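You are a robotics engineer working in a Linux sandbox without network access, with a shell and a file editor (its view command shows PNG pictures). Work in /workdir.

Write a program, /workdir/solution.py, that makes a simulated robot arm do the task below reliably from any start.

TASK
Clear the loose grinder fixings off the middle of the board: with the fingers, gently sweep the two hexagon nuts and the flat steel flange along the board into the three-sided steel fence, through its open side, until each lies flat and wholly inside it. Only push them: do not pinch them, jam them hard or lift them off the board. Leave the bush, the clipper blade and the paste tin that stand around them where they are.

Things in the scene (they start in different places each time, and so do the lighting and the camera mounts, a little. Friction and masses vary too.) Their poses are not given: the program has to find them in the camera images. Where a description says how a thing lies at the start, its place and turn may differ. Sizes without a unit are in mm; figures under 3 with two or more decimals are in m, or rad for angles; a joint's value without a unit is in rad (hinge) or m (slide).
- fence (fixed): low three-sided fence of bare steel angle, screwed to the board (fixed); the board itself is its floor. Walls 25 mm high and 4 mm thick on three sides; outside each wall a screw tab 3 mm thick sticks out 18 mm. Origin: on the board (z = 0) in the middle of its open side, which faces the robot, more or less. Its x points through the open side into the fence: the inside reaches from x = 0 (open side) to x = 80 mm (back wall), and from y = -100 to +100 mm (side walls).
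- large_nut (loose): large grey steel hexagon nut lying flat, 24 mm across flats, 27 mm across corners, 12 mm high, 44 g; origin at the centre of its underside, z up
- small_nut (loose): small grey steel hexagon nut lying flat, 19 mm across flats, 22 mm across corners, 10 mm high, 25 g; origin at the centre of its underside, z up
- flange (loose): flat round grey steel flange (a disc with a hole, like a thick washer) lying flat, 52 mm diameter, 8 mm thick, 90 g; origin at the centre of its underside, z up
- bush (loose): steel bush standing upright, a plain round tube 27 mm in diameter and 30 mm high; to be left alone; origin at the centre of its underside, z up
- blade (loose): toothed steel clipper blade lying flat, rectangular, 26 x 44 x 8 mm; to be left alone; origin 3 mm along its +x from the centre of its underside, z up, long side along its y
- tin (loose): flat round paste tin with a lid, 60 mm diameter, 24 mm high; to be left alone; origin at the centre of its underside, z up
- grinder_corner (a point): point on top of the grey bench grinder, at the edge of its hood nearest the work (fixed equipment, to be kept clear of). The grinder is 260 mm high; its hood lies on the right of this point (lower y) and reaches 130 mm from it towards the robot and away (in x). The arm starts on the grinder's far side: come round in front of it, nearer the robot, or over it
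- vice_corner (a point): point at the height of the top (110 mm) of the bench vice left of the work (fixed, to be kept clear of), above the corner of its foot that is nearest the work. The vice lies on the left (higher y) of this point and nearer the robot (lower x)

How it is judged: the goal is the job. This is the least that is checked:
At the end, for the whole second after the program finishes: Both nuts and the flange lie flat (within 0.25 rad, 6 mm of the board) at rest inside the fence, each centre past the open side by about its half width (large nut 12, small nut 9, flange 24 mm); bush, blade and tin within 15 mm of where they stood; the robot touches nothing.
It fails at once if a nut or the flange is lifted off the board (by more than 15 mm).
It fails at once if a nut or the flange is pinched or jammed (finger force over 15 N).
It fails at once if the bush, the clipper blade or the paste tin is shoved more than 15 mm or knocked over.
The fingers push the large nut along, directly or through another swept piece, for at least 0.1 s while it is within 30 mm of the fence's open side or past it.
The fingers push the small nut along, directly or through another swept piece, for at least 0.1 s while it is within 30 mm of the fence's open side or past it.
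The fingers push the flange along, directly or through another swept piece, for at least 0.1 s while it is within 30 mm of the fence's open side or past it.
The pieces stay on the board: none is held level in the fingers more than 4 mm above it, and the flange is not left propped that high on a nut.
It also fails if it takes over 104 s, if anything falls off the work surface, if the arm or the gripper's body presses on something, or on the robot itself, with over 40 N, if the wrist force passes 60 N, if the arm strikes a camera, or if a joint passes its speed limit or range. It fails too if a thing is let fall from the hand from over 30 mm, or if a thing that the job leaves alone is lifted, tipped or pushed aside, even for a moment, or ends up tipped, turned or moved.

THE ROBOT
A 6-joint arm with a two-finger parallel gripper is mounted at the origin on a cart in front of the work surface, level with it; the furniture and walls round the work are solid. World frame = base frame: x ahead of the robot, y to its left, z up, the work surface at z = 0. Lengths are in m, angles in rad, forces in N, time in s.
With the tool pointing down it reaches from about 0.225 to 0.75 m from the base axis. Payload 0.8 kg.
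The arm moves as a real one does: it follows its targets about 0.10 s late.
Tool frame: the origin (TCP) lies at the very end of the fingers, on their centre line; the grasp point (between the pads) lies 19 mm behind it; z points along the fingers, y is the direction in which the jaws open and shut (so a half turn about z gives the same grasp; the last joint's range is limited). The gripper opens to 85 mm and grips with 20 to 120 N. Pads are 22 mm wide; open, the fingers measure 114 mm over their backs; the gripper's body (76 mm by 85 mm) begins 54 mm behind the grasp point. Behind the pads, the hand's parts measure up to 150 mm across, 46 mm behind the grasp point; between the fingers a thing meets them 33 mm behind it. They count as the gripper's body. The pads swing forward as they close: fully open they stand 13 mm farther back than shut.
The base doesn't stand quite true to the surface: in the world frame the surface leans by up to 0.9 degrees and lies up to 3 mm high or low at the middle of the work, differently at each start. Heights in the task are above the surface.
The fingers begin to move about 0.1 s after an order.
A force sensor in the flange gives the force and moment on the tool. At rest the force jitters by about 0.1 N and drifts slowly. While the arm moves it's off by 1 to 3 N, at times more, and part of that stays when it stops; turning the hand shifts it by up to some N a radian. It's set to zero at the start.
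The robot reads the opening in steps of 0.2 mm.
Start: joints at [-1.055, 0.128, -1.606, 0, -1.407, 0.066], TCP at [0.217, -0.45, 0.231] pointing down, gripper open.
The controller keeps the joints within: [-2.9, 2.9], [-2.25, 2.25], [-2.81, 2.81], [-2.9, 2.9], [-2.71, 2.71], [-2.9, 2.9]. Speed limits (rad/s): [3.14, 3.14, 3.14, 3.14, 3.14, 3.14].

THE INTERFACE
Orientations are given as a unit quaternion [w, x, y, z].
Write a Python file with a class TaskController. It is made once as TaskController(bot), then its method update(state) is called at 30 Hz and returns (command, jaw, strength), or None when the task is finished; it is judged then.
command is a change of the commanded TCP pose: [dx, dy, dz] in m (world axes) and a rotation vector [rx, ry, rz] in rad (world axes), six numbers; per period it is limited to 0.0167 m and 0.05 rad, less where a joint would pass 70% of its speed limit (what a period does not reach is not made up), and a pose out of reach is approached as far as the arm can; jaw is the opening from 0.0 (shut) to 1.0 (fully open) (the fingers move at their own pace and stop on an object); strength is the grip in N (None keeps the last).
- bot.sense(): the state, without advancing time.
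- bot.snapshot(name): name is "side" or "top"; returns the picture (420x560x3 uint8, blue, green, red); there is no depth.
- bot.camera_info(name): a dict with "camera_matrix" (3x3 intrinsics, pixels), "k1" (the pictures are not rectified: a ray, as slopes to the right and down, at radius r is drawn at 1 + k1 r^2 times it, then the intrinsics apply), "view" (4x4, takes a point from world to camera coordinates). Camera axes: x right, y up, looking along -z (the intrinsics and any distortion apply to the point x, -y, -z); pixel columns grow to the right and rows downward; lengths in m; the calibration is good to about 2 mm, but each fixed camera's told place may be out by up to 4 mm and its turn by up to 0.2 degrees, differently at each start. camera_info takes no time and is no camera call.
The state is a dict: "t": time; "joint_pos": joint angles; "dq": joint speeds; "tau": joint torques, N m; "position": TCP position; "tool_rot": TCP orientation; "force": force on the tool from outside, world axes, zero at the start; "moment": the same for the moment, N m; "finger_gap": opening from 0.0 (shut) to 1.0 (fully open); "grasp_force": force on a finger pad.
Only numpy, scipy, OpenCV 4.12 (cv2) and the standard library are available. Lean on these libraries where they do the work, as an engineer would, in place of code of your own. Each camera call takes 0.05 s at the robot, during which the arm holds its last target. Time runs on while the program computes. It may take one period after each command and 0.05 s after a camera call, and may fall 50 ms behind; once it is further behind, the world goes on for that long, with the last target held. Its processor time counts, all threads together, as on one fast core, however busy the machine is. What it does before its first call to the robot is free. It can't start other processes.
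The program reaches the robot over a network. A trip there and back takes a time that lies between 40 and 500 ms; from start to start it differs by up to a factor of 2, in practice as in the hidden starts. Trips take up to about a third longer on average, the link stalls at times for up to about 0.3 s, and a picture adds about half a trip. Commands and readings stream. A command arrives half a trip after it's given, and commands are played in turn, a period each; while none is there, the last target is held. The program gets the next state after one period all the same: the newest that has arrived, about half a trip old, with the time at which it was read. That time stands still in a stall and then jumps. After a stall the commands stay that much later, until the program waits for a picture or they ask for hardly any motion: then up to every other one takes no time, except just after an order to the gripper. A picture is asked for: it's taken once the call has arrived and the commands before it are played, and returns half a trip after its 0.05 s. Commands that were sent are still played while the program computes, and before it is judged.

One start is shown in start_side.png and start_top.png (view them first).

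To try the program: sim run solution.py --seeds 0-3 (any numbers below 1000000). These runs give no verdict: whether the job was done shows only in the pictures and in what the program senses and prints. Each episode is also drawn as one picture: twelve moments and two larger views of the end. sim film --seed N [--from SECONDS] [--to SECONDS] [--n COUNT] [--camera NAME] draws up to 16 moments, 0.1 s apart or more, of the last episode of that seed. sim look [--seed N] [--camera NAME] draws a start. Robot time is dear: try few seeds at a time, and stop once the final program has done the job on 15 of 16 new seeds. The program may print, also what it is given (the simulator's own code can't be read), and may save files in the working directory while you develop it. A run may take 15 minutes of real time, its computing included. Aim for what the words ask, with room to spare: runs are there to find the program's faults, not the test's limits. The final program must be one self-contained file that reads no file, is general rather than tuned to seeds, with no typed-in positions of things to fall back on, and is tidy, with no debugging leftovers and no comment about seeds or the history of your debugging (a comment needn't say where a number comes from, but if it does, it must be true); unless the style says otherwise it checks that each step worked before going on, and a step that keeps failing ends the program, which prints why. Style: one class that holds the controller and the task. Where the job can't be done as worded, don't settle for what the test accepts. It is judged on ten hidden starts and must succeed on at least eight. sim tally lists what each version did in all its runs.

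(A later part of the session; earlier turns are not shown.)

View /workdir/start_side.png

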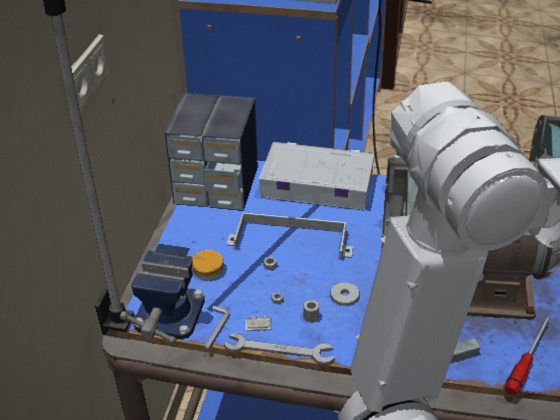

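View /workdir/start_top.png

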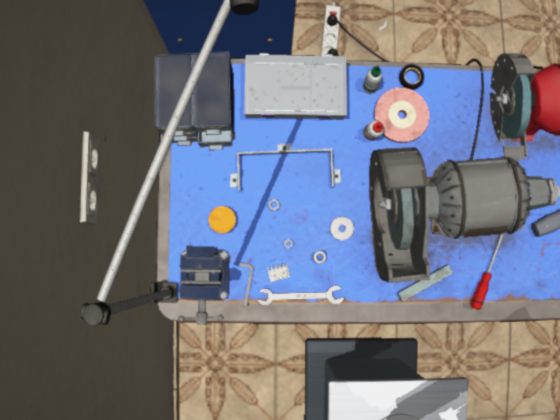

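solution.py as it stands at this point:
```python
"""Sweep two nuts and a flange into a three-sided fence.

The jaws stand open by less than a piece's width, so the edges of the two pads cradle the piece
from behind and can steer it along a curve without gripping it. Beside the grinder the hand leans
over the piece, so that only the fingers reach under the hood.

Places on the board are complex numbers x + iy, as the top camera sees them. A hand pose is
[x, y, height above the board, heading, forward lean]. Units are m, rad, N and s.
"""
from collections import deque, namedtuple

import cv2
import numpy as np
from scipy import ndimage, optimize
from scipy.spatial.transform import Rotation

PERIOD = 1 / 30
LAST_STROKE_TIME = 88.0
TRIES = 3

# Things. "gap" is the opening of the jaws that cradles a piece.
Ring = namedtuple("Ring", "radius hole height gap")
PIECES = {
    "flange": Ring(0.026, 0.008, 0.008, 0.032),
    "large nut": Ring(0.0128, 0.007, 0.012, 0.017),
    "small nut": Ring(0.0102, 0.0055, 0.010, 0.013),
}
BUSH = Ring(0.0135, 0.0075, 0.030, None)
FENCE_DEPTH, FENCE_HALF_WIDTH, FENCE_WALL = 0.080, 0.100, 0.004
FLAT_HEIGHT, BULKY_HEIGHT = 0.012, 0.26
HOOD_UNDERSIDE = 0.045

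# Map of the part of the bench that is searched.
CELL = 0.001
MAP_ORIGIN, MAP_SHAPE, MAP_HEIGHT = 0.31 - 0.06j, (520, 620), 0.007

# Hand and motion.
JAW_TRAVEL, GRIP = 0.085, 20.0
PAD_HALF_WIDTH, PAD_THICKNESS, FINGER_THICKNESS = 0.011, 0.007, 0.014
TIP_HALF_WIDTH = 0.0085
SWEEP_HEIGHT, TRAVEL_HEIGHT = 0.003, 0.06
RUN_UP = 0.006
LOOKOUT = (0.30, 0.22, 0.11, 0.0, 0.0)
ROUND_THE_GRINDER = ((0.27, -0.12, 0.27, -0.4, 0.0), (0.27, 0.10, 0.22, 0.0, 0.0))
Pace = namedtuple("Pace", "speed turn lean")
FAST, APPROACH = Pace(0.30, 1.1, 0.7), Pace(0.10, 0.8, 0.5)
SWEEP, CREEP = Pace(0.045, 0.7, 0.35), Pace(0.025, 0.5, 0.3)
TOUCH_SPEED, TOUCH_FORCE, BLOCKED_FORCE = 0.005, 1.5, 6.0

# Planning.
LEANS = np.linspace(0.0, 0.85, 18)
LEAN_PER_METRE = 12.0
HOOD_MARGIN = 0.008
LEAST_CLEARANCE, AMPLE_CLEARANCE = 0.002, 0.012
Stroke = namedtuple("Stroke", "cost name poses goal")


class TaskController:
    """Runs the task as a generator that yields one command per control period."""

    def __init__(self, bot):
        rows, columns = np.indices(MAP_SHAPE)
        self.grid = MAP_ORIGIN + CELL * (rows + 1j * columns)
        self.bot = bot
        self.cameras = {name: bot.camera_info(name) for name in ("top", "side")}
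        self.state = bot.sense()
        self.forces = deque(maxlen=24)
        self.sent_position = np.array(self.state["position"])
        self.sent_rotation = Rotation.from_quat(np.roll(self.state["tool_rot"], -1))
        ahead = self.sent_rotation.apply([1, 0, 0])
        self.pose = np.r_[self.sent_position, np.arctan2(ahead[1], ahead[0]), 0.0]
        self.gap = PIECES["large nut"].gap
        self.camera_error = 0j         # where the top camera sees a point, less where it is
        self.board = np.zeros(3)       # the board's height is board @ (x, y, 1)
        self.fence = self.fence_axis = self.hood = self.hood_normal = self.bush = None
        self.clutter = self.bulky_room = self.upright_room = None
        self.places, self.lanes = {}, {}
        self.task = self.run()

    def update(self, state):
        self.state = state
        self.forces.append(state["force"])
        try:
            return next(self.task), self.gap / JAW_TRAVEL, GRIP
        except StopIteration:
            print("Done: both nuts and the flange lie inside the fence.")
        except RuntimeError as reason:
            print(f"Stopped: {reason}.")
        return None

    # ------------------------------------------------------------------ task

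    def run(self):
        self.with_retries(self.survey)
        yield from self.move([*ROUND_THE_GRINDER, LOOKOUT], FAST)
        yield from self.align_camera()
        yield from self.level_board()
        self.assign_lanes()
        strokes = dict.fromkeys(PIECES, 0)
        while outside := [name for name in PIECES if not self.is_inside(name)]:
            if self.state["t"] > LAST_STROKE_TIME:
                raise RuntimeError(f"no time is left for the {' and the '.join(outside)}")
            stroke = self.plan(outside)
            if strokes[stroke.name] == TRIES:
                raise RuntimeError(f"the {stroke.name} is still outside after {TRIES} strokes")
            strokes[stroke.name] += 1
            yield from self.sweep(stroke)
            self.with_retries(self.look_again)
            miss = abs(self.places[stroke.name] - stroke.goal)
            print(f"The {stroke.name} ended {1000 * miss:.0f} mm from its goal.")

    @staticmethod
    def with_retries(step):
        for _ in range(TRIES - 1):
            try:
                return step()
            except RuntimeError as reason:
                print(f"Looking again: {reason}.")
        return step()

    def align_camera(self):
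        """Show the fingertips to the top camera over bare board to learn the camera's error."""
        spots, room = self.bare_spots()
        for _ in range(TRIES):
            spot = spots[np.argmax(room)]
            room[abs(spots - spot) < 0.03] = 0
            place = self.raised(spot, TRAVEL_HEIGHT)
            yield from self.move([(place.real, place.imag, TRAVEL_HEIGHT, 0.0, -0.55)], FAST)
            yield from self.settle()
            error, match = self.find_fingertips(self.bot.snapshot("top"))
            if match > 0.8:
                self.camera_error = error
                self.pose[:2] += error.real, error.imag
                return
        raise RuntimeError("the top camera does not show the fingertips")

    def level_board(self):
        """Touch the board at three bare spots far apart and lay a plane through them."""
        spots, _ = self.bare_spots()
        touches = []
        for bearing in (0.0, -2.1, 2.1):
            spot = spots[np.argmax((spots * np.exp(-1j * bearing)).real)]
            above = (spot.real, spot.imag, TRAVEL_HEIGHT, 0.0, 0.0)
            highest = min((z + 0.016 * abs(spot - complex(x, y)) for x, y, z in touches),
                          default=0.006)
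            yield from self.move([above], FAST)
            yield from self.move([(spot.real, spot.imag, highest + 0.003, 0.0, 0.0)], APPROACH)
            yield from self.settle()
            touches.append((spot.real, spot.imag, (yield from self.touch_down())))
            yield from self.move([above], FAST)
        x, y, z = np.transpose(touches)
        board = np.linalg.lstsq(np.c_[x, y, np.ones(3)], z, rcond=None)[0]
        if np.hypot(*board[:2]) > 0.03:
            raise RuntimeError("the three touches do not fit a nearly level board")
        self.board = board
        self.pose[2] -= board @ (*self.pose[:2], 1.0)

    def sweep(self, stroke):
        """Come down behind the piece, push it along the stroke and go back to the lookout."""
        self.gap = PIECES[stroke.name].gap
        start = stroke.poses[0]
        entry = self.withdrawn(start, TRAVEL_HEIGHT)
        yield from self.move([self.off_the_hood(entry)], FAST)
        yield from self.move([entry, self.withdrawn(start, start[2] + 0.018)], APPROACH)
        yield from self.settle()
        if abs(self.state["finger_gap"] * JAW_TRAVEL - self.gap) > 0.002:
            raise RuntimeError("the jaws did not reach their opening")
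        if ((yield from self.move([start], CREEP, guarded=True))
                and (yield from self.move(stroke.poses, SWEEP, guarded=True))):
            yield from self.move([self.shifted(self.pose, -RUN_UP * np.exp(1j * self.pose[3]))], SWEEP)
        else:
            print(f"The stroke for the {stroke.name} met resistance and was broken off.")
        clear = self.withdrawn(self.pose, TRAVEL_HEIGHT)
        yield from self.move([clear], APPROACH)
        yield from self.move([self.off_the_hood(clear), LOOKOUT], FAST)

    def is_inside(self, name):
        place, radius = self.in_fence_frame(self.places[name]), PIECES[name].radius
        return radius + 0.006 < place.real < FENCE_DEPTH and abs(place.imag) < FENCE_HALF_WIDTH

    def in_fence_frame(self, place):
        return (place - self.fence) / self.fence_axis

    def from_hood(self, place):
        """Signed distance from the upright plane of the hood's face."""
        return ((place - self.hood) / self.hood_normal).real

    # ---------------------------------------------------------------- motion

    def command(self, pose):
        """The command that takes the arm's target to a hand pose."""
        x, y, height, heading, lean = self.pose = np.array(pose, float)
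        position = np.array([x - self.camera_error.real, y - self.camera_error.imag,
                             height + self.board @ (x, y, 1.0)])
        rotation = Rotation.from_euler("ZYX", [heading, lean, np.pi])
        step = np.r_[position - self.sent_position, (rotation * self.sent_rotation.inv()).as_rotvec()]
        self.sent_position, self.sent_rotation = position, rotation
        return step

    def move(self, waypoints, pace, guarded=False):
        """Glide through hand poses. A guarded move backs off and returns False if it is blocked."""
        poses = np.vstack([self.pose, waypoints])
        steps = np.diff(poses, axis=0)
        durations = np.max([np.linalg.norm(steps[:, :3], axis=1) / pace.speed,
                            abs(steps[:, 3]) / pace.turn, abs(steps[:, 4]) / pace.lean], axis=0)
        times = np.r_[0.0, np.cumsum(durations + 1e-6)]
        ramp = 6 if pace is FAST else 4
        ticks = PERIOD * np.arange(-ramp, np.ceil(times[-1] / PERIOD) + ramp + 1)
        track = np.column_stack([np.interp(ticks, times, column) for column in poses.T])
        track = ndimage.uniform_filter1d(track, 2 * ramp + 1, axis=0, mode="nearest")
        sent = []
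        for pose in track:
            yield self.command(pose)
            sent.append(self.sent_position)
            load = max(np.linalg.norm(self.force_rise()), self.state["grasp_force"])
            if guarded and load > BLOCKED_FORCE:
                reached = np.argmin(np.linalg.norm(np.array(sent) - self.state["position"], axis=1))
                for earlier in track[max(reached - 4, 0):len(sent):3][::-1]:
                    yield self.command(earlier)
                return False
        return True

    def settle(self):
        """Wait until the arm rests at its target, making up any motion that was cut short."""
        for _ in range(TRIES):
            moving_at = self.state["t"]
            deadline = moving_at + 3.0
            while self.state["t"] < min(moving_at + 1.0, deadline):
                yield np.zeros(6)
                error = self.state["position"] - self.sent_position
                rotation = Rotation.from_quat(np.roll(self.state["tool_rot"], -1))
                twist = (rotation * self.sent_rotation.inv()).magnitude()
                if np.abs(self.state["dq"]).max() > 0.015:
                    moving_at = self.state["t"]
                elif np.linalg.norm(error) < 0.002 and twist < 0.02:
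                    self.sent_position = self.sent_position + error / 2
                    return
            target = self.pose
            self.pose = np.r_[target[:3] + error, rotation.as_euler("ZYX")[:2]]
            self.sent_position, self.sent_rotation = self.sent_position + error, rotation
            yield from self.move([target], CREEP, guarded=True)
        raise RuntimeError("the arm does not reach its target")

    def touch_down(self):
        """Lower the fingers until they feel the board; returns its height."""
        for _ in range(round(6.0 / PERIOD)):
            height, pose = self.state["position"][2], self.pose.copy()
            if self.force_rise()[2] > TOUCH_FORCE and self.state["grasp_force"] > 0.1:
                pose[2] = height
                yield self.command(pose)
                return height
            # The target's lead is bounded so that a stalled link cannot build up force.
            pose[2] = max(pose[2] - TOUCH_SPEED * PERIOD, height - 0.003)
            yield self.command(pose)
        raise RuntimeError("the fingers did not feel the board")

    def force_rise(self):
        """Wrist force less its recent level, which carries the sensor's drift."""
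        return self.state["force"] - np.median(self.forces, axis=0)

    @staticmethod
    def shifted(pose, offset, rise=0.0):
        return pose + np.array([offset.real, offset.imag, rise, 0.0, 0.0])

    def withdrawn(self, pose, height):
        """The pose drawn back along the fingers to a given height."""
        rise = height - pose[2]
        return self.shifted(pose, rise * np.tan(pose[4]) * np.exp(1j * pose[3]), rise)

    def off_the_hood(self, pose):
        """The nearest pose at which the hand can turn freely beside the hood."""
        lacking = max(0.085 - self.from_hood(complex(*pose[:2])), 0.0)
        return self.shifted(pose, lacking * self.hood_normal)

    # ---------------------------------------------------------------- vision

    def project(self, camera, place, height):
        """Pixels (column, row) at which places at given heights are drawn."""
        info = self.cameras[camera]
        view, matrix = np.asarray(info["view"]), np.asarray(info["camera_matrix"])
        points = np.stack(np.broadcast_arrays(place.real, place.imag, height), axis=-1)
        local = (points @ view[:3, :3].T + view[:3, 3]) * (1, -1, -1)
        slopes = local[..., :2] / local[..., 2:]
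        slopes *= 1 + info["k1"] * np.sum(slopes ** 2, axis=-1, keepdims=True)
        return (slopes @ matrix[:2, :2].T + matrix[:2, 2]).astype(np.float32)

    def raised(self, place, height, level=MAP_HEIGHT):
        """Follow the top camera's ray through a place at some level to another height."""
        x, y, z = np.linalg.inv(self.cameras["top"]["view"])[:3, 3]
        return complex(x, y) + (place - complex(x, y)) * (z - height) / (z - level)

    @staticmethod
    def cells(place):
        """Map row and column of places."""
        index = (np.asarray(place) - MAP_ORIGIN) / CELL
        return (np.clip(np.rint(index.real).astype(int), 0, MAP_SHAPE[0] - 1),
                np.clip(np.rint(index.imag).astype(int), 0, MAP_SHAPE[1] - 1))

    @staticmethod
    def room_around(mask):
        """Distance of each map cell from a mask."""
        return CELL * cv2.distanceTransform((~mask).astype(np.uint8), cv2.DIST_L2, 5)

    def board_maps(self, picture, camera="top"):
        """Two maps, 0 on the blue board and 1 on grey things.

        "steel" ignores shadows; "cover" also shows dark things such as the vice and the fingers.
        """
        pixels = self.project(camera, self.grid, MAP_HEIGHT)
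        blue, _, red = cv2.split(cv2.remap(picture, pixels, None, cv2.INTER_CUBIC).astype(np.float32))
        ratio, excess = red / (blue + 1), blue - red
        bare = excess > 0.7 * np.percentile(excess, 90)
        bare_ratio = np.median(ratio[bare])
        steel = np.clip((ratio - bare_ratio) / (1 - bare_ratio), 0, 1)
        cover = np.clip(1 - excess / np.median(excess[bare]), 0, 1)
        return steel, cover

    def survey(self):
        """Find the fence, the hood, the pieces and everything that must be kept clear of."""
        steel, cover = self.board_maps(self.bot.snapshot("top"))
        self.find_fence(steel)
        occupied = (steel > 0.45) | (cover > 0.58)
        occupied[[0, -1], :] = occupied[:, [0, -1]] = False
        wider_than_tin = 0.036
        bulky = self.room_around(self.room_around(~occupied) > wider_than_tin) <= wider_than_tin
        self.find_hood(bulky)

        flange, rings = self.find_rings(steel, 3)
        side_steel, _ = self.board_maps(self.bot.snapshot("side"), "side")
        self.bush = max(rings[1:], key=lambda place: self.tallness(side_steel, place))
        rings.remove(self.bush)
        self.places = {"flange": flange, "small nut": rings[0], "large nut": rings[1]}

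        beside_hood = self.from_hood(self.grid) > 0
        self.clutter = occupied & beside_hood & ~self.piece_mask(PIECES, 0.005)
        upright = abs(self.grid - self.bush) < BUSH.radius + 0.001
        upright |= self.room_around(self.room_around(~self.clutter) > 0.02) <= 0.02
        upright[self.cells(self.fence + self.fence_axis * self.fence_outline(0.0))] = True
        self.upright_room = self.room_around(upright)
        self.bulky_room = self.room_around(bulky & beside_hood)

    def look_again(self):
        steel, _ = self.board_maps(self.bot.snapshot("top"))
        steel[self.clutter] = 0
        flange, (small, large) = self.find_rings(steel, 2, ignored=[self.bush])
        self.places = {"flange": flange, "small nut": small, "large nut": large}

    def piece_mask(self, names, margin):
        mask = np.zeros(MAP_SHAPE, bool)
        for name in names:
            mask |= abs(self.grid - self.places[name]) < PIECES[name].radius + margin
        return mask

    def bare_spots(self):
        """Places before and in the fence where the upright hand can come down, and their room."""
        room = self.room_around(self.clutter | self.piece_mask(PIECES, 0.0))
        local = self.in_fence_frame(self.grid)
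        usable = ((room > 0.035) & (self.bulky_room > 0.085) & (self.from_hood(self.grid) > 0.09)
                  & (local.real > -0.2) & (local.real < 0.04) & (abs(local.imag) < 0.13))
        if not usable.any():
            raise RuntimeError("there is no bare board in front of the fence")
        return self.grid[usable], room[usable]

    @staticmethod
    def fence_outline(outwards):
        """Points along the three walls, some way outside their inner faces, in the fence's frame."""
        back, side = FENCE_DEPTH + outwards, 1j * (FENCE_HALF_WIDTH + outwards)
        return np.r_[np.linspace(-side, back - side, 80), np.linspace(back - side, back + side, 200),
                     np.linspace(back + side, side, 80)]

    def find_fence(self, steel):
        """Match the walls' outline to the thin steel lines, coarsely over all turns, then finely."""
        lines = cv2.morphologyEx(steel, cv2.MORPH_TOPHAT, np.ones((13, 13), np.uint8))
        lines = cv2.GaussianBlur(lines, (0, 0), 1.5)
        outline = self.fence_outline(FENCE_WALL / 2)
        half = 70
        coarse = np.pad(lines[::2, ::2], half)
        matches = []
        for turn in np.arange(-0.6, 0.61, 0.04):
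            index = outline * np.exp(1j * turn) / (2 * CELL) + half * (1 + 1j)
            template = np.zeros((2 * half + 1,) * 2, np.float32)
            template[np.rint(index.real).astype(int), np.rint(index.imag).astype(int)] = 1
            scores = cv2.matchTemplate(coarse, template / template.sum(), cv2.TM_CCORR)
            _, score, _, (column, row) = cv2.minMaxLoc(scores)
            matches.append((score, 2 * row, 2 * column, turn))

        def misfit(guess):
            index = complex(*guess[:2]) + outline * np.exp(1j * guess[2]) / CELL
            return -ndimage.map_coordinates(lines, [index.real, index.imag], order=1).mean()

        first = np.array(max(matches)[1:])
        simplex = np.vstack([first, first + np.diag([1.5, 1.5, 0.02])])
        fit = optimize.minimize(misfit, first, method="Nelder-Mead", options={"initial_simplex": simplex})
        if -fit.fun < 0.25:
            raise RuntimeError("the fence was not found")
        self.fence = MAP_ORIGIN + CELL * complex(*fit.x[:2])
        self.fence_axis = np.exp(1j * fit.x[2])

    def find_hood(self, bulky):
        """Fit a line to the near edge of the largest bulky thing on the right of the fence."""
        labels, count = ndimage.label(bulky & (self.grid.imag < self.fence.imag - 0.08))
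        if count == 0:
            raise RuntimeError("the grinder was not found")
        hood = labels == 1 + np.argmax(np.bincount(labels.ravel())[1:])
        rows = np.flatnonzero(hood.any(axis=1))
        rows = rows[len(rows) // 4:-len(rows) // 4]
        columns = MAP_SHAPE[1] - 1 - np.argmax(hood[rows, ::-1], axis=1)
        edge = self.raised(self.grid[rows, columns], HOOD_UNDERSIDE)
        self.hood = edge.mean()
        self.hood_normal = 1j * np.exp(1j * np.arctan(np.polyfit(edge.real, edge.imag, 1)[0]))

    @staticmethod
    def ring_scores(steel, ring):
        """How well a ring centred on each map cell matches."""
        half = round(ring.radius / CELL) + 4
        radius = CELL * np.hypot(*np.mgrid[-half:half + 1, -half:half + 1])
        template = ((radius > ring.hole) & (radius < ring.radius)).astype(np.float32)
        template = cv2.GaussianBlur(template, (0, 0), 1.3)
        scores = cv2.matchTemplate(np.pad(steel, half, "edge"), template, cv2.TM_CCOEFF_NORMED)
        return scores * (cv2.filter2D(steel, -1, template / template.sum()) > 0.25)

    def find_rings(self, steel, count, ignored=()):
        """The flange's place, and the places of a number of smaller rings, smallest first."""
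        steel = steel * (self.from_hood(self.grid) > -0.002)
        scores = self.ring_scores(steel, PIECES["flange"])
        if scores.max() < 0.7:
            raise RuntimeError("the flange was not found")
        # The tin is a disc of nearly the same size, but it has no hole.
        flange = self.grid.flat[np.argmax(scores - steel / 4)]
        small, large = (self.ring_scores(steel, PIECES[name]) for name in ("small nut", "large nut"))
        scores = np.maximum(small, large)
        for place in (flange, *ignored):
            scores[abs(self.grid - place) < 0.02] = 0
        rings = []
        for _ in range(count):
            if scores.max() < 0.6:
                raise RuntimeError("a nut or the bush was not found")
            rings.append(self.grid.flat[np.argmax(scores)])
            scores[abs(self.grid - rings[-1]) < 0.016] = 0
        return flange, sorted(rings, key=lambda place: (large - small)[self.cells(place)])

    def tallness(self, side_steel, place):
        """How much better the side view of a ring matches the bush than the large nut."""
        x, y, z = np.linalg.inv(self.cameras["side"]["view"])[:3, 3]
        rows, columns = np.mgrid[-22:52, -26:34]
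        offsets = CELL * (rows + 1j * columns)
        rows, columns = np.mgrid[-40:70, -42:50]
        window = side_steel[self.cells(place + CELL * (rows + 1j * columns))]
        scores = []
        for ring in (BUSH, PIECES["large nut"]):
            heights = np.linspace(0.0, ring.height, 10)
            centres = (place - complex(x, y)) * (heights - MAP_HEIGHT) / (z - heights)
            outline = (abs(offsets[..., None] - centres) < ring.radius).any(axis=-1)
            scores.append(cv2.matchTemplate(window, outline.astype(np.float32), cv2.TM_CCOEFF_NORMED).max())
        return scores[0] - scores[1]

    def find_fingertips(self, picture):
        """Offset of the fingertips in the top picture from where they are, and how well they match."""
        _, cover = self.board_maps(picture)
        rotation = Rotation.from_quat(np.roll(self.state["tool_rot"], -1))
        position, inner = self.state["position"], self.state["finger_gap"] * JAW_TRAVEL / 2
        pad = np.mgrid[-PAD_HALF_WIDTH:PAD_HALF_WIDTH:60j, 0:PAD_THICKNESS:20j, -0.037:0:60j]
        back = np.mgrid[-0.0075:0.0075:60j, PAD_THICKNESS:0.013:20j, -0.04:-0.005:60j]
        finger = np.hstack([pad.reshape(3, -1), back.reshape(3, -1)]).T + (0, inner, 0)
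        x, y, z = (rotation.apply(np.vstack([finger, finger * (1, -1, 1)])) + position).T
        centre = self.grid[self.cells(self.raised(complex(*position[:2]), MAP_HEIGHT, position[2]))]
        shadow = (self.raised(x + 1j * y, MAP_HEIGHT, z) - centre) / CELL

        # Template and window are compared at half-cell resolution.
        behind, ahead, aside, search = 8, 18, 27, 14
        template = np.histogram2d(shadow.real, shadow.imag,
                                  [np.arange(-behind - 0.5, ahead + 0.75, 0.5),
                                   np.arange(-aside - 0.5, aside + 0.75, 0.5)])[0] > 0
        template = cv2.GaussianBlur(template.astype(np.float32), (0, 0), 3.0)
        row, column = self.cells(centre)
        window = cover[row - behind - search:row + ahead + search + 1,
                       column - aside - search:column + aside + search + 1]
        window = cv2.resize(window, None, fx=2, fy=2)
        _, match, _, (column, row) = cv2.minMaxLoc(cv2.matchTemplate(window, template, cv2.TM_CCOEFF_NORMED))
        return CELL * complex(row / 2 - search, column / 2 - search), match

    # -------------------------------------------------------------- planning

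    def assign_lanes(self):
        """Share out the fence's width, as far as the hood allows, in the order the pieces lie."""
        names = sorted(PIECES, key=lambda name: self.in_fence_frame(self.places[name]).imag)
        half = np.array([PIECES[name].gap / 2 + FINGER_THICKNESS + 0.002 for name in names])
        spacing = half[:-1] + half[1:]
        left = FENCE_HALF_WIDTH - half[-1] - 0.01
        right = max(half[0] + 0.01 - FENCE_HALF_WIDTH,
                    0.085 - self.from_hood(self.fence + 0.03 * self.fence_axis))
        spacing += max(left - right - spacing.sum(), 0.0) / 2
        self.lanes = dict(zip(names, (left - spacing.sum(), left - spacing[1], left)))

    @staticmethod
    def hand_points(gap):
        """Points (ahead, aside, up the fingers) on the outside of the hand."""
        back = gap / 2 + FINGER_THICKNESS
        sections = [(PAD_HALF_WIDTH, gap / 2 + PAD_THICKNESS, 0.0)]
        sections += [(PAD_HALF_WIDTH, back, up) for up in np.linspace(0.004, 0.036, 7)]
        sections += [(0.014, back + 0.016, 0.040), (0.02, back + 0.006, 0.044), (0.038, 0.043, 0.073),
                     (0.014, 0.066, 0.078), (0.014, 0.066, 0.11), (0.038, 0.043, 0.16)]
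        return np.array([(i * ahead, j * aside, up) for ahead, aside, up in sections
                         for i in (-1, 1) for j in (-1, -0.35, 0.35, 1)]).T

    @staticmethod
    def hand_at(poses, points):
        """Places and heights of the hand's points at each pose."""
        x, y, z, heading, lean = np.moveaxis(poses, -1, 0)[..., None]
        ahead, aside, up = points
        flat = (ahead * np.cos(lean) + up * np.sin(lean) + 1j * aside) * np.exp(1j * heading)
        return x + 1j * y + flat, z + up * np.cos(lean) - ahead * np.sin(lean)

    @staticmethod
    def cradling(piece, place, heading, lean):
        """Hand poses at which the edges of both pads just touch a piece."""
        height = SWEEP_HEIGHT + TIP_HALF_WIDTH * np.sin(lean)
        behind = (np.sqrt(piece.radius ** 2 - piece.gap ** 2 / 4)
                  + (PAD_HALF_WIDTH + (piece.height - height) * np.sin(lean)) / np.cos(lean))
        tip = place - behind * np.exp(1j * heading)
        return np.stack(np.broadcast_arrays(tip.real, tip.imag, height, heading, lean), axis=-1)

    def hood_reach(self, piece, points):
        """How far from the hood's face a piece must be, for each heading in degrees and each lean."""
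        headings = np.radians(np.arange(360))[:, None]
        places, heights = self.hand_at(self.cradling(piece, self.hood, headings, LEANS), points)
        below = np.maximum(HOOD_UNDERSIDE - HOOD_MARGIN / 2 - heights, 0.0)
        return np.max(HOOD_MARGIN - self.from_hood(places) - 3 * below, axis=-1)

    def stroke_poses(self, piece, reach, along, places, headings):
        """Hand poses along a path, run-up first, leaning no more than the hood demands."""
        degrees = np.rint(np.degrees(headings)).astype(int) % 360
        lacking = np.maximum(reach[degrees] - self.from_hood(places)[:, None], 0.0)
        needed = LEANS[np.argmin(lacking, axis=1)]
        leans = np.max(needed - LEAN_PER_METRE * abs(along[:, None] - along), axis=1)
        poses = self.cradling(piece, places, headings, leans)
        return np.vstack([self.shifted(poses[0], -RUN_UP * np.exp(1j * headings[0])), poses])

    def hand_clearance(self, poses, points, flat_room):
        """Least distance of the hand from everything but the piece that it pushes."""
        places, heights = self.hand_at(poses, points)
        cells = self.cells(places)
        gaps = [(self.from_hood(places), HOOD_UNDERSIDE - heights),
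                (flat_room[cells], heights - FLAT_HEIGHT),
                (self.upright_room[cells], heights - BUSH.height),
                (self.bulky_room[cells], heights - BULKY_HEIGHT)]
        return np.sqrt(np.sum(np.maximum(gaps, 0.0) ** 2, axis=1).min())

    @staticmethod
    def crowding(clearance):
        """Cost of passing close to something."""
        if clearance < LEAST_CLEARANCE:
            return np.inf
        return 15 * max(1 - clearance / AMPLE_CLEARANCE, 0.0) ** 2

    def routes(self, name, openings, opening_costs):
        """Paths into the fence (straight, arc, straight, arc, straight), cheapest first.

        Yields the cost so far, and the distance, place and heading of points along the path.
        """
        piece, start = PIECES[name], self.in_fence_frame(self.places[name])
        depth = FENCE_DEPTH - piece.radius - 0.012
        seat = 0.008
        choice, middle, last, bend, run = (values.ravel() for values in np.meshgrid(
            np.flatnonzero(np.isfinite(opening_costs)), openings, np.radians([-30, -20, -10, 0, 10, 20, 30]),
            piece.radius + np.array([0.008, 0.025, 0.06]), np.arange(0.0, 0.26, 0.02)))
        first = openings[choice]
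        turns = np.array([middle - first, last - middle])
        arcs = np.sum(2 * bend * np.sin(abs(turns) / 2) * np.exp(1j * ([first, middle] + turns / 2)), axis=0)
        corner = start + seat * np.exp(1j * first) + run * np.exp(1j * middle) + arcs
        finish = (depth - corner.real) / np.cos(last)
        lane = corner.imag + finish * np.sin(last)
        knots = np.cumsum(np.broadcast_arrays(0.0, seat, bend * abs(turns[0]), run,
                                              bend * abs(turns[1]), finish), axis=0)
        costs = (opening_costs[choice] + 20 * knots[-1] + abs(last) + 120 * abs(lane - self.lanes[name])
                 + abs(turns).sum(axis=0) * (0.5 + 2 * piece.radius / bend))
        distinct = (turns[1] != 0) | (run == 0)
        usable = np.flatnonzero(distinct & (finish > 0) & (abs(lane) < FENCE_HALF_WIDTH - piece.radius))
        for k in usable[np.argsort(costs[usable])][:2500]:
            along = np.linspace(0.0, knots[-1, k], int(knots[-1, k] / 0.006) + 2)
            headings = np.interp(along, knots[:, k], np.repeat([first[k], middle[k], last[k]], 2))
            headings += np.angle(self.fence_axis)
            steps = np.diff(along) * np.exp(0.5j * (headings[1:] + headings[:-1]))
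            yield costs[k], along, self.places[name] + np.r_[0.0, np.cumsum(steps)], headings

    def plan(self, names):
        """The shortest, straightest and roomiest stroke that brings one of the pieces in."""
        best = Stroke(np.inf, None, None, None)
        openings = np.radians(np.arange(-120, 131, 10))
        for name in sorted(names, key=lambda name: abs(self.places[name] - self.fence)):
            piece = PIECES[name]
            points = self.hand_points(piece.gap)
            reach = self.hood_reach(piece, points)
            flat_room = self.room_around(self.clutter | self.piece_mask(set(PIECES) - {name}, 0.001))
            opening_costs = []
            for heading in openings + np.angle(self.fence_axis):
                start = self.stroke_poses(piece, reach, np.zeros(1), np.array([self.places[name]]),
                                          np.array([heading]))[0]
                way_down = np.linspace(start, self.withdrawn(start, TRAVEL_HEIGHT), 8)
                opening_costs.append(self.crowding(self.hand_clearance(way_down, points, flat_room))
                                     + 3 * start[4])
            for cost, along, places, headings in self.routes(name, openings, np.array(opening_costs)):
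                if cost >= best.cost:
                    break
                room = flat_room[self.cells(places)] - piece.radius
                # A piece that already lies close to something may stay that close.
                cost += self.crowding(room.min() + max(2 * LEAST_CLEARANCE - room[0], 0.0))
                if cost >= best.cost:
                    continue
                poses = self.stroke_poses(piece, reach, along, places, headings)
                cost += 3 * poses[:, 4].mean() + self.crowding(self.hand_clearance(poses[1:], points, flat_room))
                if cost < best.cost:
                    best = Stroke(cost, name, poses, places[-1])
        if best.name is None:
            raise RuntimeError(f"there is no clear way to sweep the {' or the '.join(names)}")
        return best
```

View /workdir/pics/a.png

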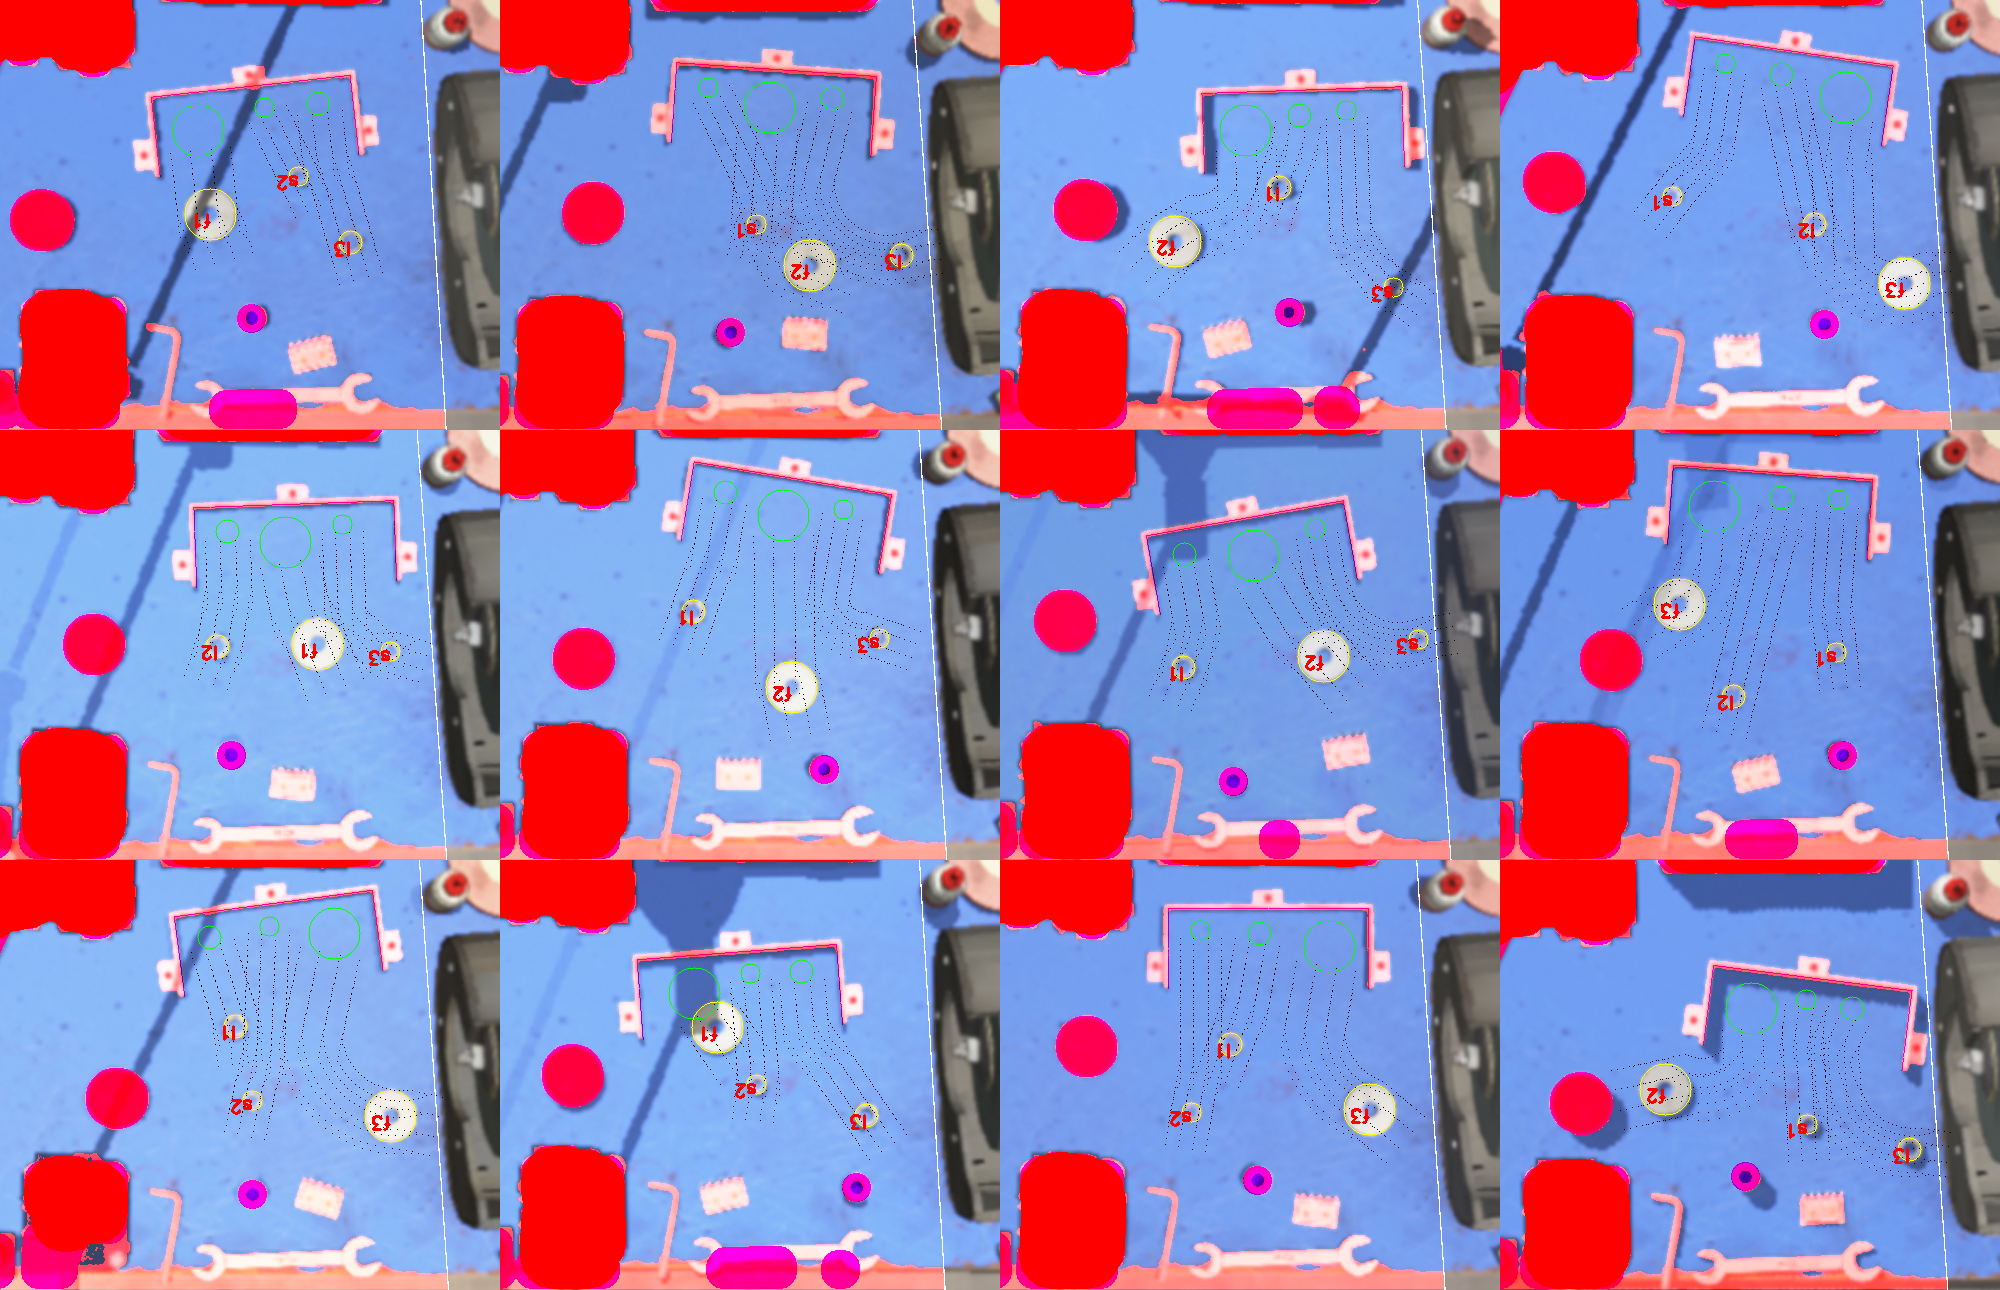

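```bash
cd /workdir; python3 - <<'E'
s=open('solution.py').read()
def r(a,b):
    global s
    assert s.count(a)==1,a
    s=s.replace(a,b)
r('''        occupied = (steel > 0.45) | (cover > 0.58)
''','''        occupied = ndimage.binary_opening((steel > 0.45) | (cover + steel / 2 > 0.6), np.ones((3, 3)))
''')
r('''        bulky = self.room_around(self.room_around(~occupied) > wider_than_tin) <= wider_than_tin
''','''        solid = ndimage.binary_closing(occupied, iterations=3)
        bulky = self.wide_parts(solid, TIN_RADIUS + 0.006)
''')
r("        wider_than_tin = 0.036\n","")
r("        occupied[[0, -1], :] = occupied[:, [0, -1]] = False\n","")
r("self.room_around(self.room_around(~self.clutter) > 0.02) <= 0.02","self.wide_parts(self.clutter, TIN_RADIUS - 0.006)")
r("FENCE_DEPTH, FENCE_HALF_WIDTH, FENCE_WALL =","TIN_RADIUS = 0.030\nFENCE_DEPTH, FENCE_HALF_WIDTH, FENCE_WALL =")
r('''    def board_maps(''','''    def wide_parts(self, mask, radius):
        """The parts of a mask into which a disc of this radius fits."""
        return self.room_around(self.room_around(~mask) > radius) <= radius

    def board_maps(''')
r("scores = np.maximum(small, large)","scores = np.max([small, large, self.ring_scores(steel, BUSH)], axis=0)")
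r("scores.max() < 0.6:","scores.max() < LEAST_MATCH:");r("scores.max() < 0.7:","scores.max() < LEAST_MATCH:");r("match > 0.8","match > LEAST_MATCH")
r('''        # The tin is a disc of nearly the same size, but it has no hole.
        flange = self.grid.flat[np.argmax(scores - steel / 4)]''','''        flange = self.grid.flat[np.argmax(scores)]''')
r("\n# Hand and motion.","LEAST_MATCH = 0.75\n\n# Hand and motion.")
r('''        below = np.maximum(HOOD_UNDERSIDE - HOOD_MARGIN / 2 - heights, 0.0)
        return np.max(HOOD_MARGIN - self.from_hood(places) - 3 * below, axis=-1)''','''        below = np.clip(HOOD_UNDERSIDE - heights, 0.0, HOOD_MARGIN)
        reach = np.sqrt(HOOD_MARGIN ** 2 - below ** 2) - self.from_hood(places)
        return np.max(reach, axis=-1, where=below < HOOD_MARGIN, initial=-np.inf)''')
open('solution.py','w').write(s)
E
OMP_NUM_THREADS=1 python3 off.py | cut -c1-170
cat > tail.py <<'E'

import pickle,time
_T=TaskController
class TaskController(_T):
    def __init__(s,bot):
        super().__init__(bot); s.log=[]; s.pics=[]; s.tag=''
        class B:
            def snapshot(_,n):
                p=bot.snapshot(n); s.pics.append((n,p)); return p
        s.bot=B(); s.st0=s.state
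    def move(s,w,pace,guarded=False):
        s.tag='G' if guarded else ''; n=len(s.log)
        r=yield from super().move(w,pace,guarded)
        s.tag=''
        if guarded and pace is SWEEP:
            L=[l[0] for l in s.log[n+12:]];P=np.array([l['position'] for l in L]);F=np.array([l['force'] for l in L])
            lean=Rotation.from_quat([np.roll(l['tool_rot'],-1) for l in L]).as_euler('ZYX')[:,1]
            h=P[:,2]-P[:,:2]@s.board[:2]-s.board[2]-TIP_HALF_WIDTH*np.sin(lean)
            print('   h %.1f..%.1f'%(h.min()*1e3,h.max()*1e3),'Fptp',np.ptp(F,axis=0).round(1),'pad %.2f'%max(l[0]['grasp_force'] for l in s.log[n:]))
        return r
    def sweep(s,k):
        print('t %.1f'%s.state['t'],k.name,'cost %.1f lean %.2f head %.2f..%.2f'%(k.cost,k.poses[:,4].max(),k.poses[0,3],k.poses[-1,3])); s.k=k
        yield from super().sweep(k)
    def look_again(s):
        super().look_again(); print('   miss',np.round((s.places[s.k.name]-s.k.goal)*1e3,1))
    def update(s,st):
        c=super().update(st); s.log.append((st,s.pose.copy(),s.sent_position.copy(),s.tag))
        if c is None:
            print(s.camera_error,s.board)
            pickle.dump(dict(log=s.log,pics=s.pics,st=s.st0,top_info=s.cameras['top'],side_info=s.cameras['side'],top=[s.pics[0][1]],side=[s.pics[1][1]]),open('data/r%d.pkl'%time.time_ns(),'wb'))
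        return c
E
cat solution.py tail.py > dev.py; sim run dev.py --seeds 0-1
```

```text
0 0.23 hood 0.0775 1.630 tall 0.08 -0.26 [[0.99, -0.03, -0.39], [-0.0, 0.64, 0.97], [0.0, 0.98, 0.61]] false 0.72 0.60
    [('flange', 2.1, 12.0, 0.0, 0.24), ('small nut', 3.0, 19.2, 0.0, 0.15), ('large nut', 3.8, 10.3, 0.0, 0.07)]
1 0.21 hood 0.0835 1.633 tall 0.12 -0.25 [[0.99, 0.08, -0.25], [0.0, 0.65, 0.96], [0.0, 0.97, 0.62]] false 0.69 0.61
    [('small nut', 4.8, 12.4, 0.0, 0.15), ('flange', 6.1, 11.0, 0.0, 0.09), ('large nut', 18.7, 3.1, 0.6, 0.42)]
2 0.25 hood 0.0789 1.636 tall 0.09 -0.26 [[0.98, 0.07, -0.25], [-0.0, 0.57, 0.93], [0.0, 0.98, 0.64]] false 0.70 0.60
    [('large nut', 2.1, 26.2, 0.0, 0.18), ('flange', 4.9, 11.0, 0.0, 0.78), ('small nut', 12.6, 5.6, 0.55, 0.7)]
3 0.22 hood 0.0740 1.638 tall 0.06 -0.28 [[0.99, 0.06, -0.26], [0.0, 0.64, 0.97], [0.0, 0.99, 0.64]] false 0.70 0.61
    [('large nut', 3.9, 22.2, 0.0, 0.2), ('small nut', 3.9, 13.0, 0.0, 0.13), ('flange', 18.0, 4.3, 0.7, 0.46)]
4 0.23 hood 0.0787 1.639 tall 0.10 -0.26 [[0.99, 0.05, -0.28], [0.0, 0.64, 0.98], [0.0, 0.99, 0.64]] false 0.71 0.61
    [('flange', 2.6, 23.4, 0.0, 0.2), ('large nut', 3.8, 9.0, 0.0, 0.18), ('small nut', 12.2, 5.9, 0.65, 0.31)]
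5 0.33 hood 0.0779 1.635 tall 0.19 -0.28 [[0.99, 0.08, -0.23], [0.0, 0.64, 0.97], [0.0, 0.97, 0.64]] false 0.72 0.61
    [('large nut', 3.0, 13.0, 0.0, 0.2), ('flange', 4.0, 21.2, 0.0, 0.29), ('small nut', 11.4, 5.7, 0.7, 0.22)]
6 0.22 hood 0.0746 1.635 tall 0.15 -0.26 [[0.99, -0.0, -0.33], [-0.0, 0.67, 0.98], [0.0, 0.99, 0.65]] false 0.67 0.61
    [('large nut', 3.0, 11.0, 0.0, 0.16), ('flange', 3.1, 24.6, 0.0, 0.09), ('small nut', 19.1, 2.3, 0.8, 0.11)]
7 0.23 hood 0.0778 1.640 tall 0.04 -0.27 [[1.0, 0.03, -0.31], [0.0, 0.66, 0.99], [0.0, 0.99, 0.64]] false 0.69 0.61
    [('small nut', 3.4, 12.0, 0.0, 0.22), ('large nut', 4.7, 20.6, 0.0, 0.15), ('flange', 5.5, 8.0, 0.0, 0.08)]
8 0.22 hood 0.0766 1.632 tall 0.07 -0.27 [[0.98, 0.12, -0.15], [0.0, 0.66, 0.97], [0.0, 0.99, 0.66]] false 0.72 0.61
    [('large nut', 2.8, 12.0, 0.0, 0.21), ('small nut', 4.0, 23.9, 0.0, 0.12), ('flange', 14.5, 6.0, 0.6, 0.45)]
9 0.22 hood 0.0781 1.628 tall 0.15 -0.24 [[0.99, 0.05, -0.26], [0.0, 0.63, 0.96], [0.0, 0.98, 0.66]] false 0.71 0.61
    [('flange', 3.2, 9.2, 0.0, 0.21), ('small nut', 2.9, 13.0, 0.0, 0.14), ('large nut', 9.8, 6.7, 0.45, 0.2)]
10 0.23 hood 0.0800 1.632 tall 0.07 -0.27 [[0.99, 0.08, -0.23], [0.0, 0.67, 0.98], [0.0, 0.99, 0.64]] false 0.67 0.62
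    [('large nut', 3.0, 26.2, 0.0, 0.2), ('small nut', 4.3, 12.0, 0.0, 0.13), ('flange', 11.1, 5.8, 0.5, 0.22)]
11 0.22 hood 0.0778 1.634 tall 0.19 -0.16 [[0.99, 0.04, -0.28], [-0.0, 0.65, 0.97], [0.0, 0.99, 0.67]] false 0.71 0.61
    [('small nut', 3.3, 19.8, 0.0, 0.18), ('flange', 10.3, 5.4, 0.0, 0.12), ('large nut', 16.5, 3.8, 0.6, 0.19)]
((-0.0025-0.0025j), 0.9861395955085754)
((-0.0025-0.0025j), 0.9882580041885376)
((-0.001+0.001j), 0.9569111466407776)
seed 0: ran (49.43 s, 0.83 s of it while the program computed)
  peaks (forces smoothed over 0.04 s; joint_speed as a share of its limit): {'wrist_N': 16.2, 'joint_speed': 0.48}
  printed:
    t 19.6 flange cost 2.1 lean 0.00 head 0.28..0.11
       h 2.4..3.0 Fptp [2.8 2.  1.7] pad 0.22
       miss (3.7+1.1j)
    The flange ended 4 mm from its goal.
    t 27.8 small nut cost 3.0 lean 0.00 head 0.46..0.46
       h 2.5..3.1 Fptp [1.4 1.5 1.5] pad 0.06
       miss (3.6+0.8j)
    The small nut ended 4 mm from its goal.
    t 37.1 large nut cost 3.8 lean 0.00 head 0.28..0.11
       h 2.5..3.0 Fptp [1.7 3.3 1.6] pad 0.09
       miss (3.2+0.3j)
    The large nut ended 3 mm from its goal.
    Done: both nuts and the flange lie inside the fence.
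    (-0.001-0.001j) [-0.00105755  0.00813163  0.00146855]
seed 1: ran (56.26 s, 1.17 s of it while the program computed)
  peaks (forces smoothed over 0.04 s; joint_speed as a share of its limit): {'wrist_N': 9.83, 'joint_speed': 0.43}
  printed:
    t 18.7 small nut cost 4.8 lean 0.00 head -0.24..0.46
       h 2.5..3.1 Fptp [2.4 3.8 1.9] pad 0.04
       miss (1.5+0.5j)
    The small nut ended 2 mm from its goal.
    t 28.7 flange cost 6.1 lean 0.00 head 1.15..-0.07
       h 2.5..3.1 Fptp [4.5 5.3 1.8] pad 0.12
       miss (0.6+0.6j)
    The flange ended 1 mm from its goal.
    t 40.2 large nut cost 18.7 lean 0.60 head 1.68..-0.24
       h 1.9..3.7 Fptp [7.2 7.1 4.9] pad 0.06
       miss (1.7+0.5j)
    The large nut ended 2 mm from its goal.
    Done: both nuts and the flange lie inside the fence.
    (-0.0055+0.0045000000000000005j) [-0.01293942 -0.00091284  0.00691063]
seed 0 drawn, picture: /workdir/pics/film_16_0.png
seed 1 drawn, picture: /workdir/pics/film_16_1.png
2 run
```

View /workdir/pics/film_16_1.png

```bash
cd /workdir; for s in 6 3 11; do sim run dev.py --seeds $s; done; sim tally
```

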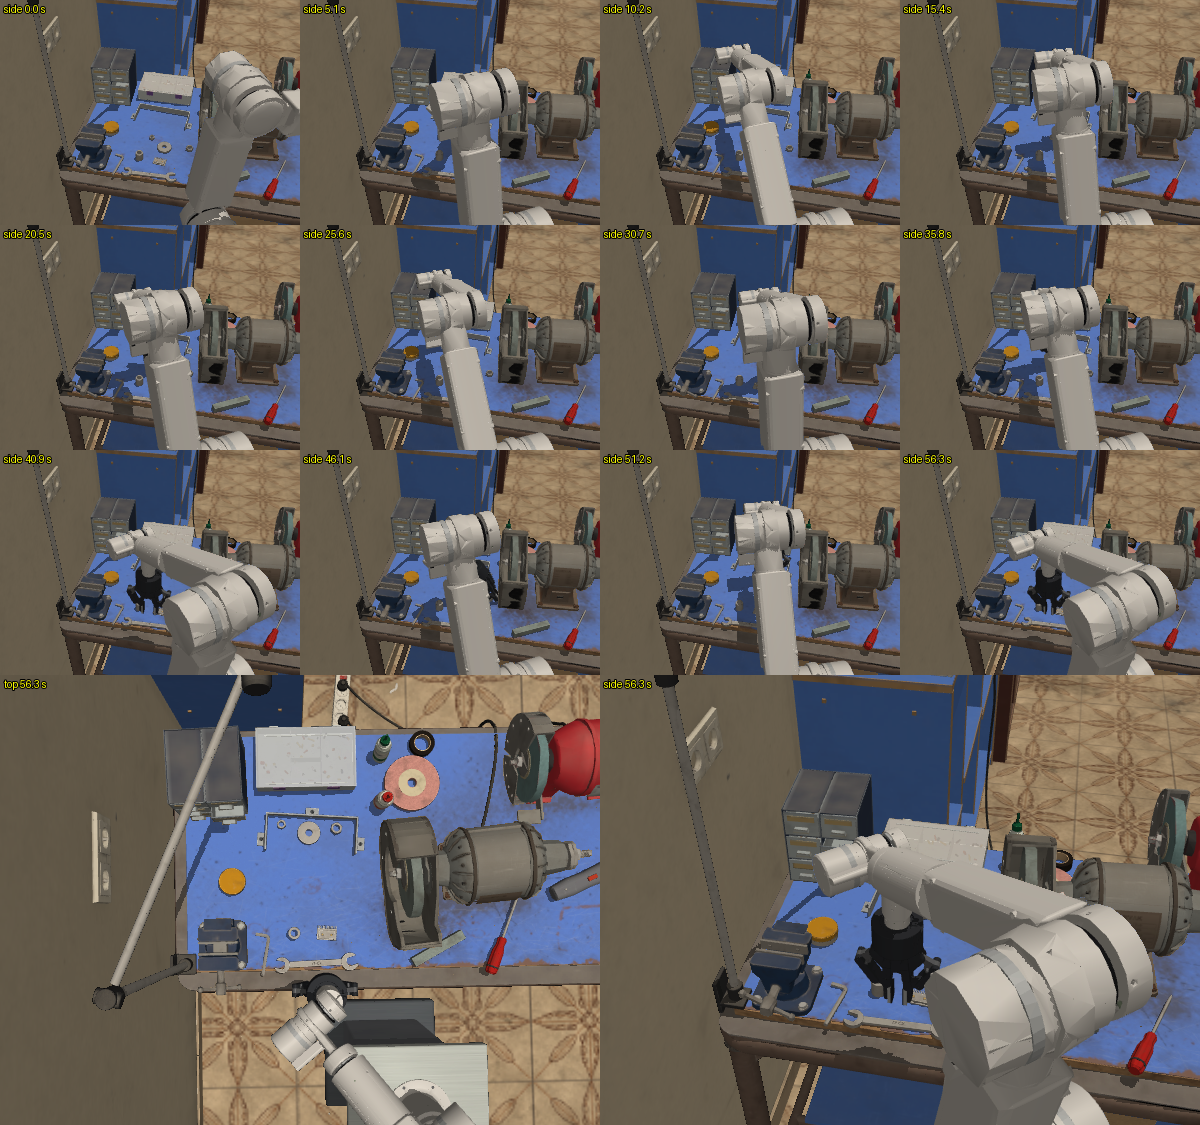

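```text
seed 6: ran (53.76 s, 0.66 s of it while the program computed)
  peaks (forces smoothed over 0.04 s; joint_speed as a share of its limit): {'wrist_N': 17.96, 'joint_speed': 0.47}
  printed:
    t 19.9 large nut cost 3.0 lean 0.00 head -0.35..0.18
       h 2.6..3.2 Fptp [3.1 2.5 1.6] pad 0.04
       miss (1.7+0.7j)
    The large nut ended 2 mm from its goal.
    t 28.8 flange cost 3.1 lean 0.00 head 0.70..0.53
       h 2.5..3.1 Fptp [1.5 2.3 1.9] pad 0.25
       miss (1.8-0.9j)
    The flange ended 2 mm from its goal.
    t 38.5 small nut cost 19.1 lean 0.80 head 1.57..0.18
       h 1.8..3.9 Fptp [2.8 7.9 3.8] pad 0.12
       miss (2.5+0.5j)
    The small nut ended 3 mm from its goal.
    Done: both nuts and the flange lie inside the fence.
    (-0.0015-0.002j) [-0.01142054  0.00233433  0.00787568]
seed 6 drawn, picture: /workdir/pics/film_17_6.png
1 run
seed 3: ran (57.89 s, 1.07 s of it while the program computed)
  peaks (forces smoothed over 0.04 s; joint_speed as a share of its limit): {'wrist_N': 12.39, 'joint_speed': 0.4}
  printed:
    t 20.1 large nut cost 3.9 lean 0.00 head 0.38..0.20
       h 2.4..3.0 Fptp [1.5 1.7 1.8] pad 0.12
       miss (2.1-0.4j)
    The large nut ended 2 mm from its goal.
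    t 30.1 small nut cost 3.9 lean 0.00 head -0.67..-0.15
       h 2.4..3.0 Fptp [2.7 2.2 1.6] pad 0.06
       miss (2.3+0.4j)
    The small nut ended 2 mm from its goal.
    t 40.8 flange cost 18.0 lean 0.70 head 1.77..-0.15
       h 1.9..3.6 Fptp [2.6 4.5 2.3] pad 0.26
       miss (1+0.2j)
    The flange ended 1 mm from its goal.
    Done: both nuts and the flange lie inside the fence.
    (-0.003-0.004j) [ 0.01440952  0.00398643 -0.01014143]
seed 3 drawn, picture: /workdir/pics/film_18_3.png
1 run
seed 11: ran (55.8 s, 0.89 s of it while the program computed)
  peaks (forces smoothed over 0.04 s; joint_speed as a share of its limit): {'wrist_N': 13.44, 'joint_speed': 0.4}
  printed:
    t 20.1 small nut cost 3.3 lean 0.00 head 0.05..-0.13
       h 2.5..3.0 Fptp [1.8 2.  1.4] pad 0.05
       miss (2.2+1.4j)
    The small nut ended 3 mm from its goal.
    t 29.1 flange cost 10.3 lean 0.00 head -1.35..0.05
       h 2.1..3.4 Fptp [3.2 2.8 3. ] pad 0.13
       miss (1-0.3j)
    The flange ended 1 mm from its goal.
    t 40.0 large nut cost 16.5 lean 0.60 head 1.62..-0.13
       h 1.9..3.8 Fptp [2.5 6.4 3.2] pad 0.25
       miss (1.9+0.3j)
    The large nut ended 2 mm from its goal.
    Done: both nuts and the flange lie inside the fence.
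    (-0.009000000000000001-0.0015j) [ 0.00525179 -0.00532318 -0.00343954]
seed 11 drawn, picture: /workdir/pics/film_19_11.png
1 run
version 1, grab.py: 1 runs, on seeds 0; peak wrist force 0 N, highest fall 0 mm, largest shift of a thing to be left alone 0 mm
version 2, grab.py: 11 runs, on seeds 1-11; peak wrist force 0 N, highest fall 0 mm, largest shift of a thing to be left alone 0 mm
version 3, probe.py: 1 runs, on seeds 6; peak wrist force 13 N, highest fall 0 mm, largest shift of a thing to be left alone 0 mm
version 4, probe2.py: 1 runs, on seeds 7; peak wrist force 14 N, highest fall 0 mm, largest shift of a thing to be left alone 0 mm
version 5, dev.py: 5 runs, on seeds 0-1,3,6,11; peak wrist force 18 N, highest fall 0 mm, largest shift of a thing to be left alone 0 mm
The program as it stands hasn't run.
```

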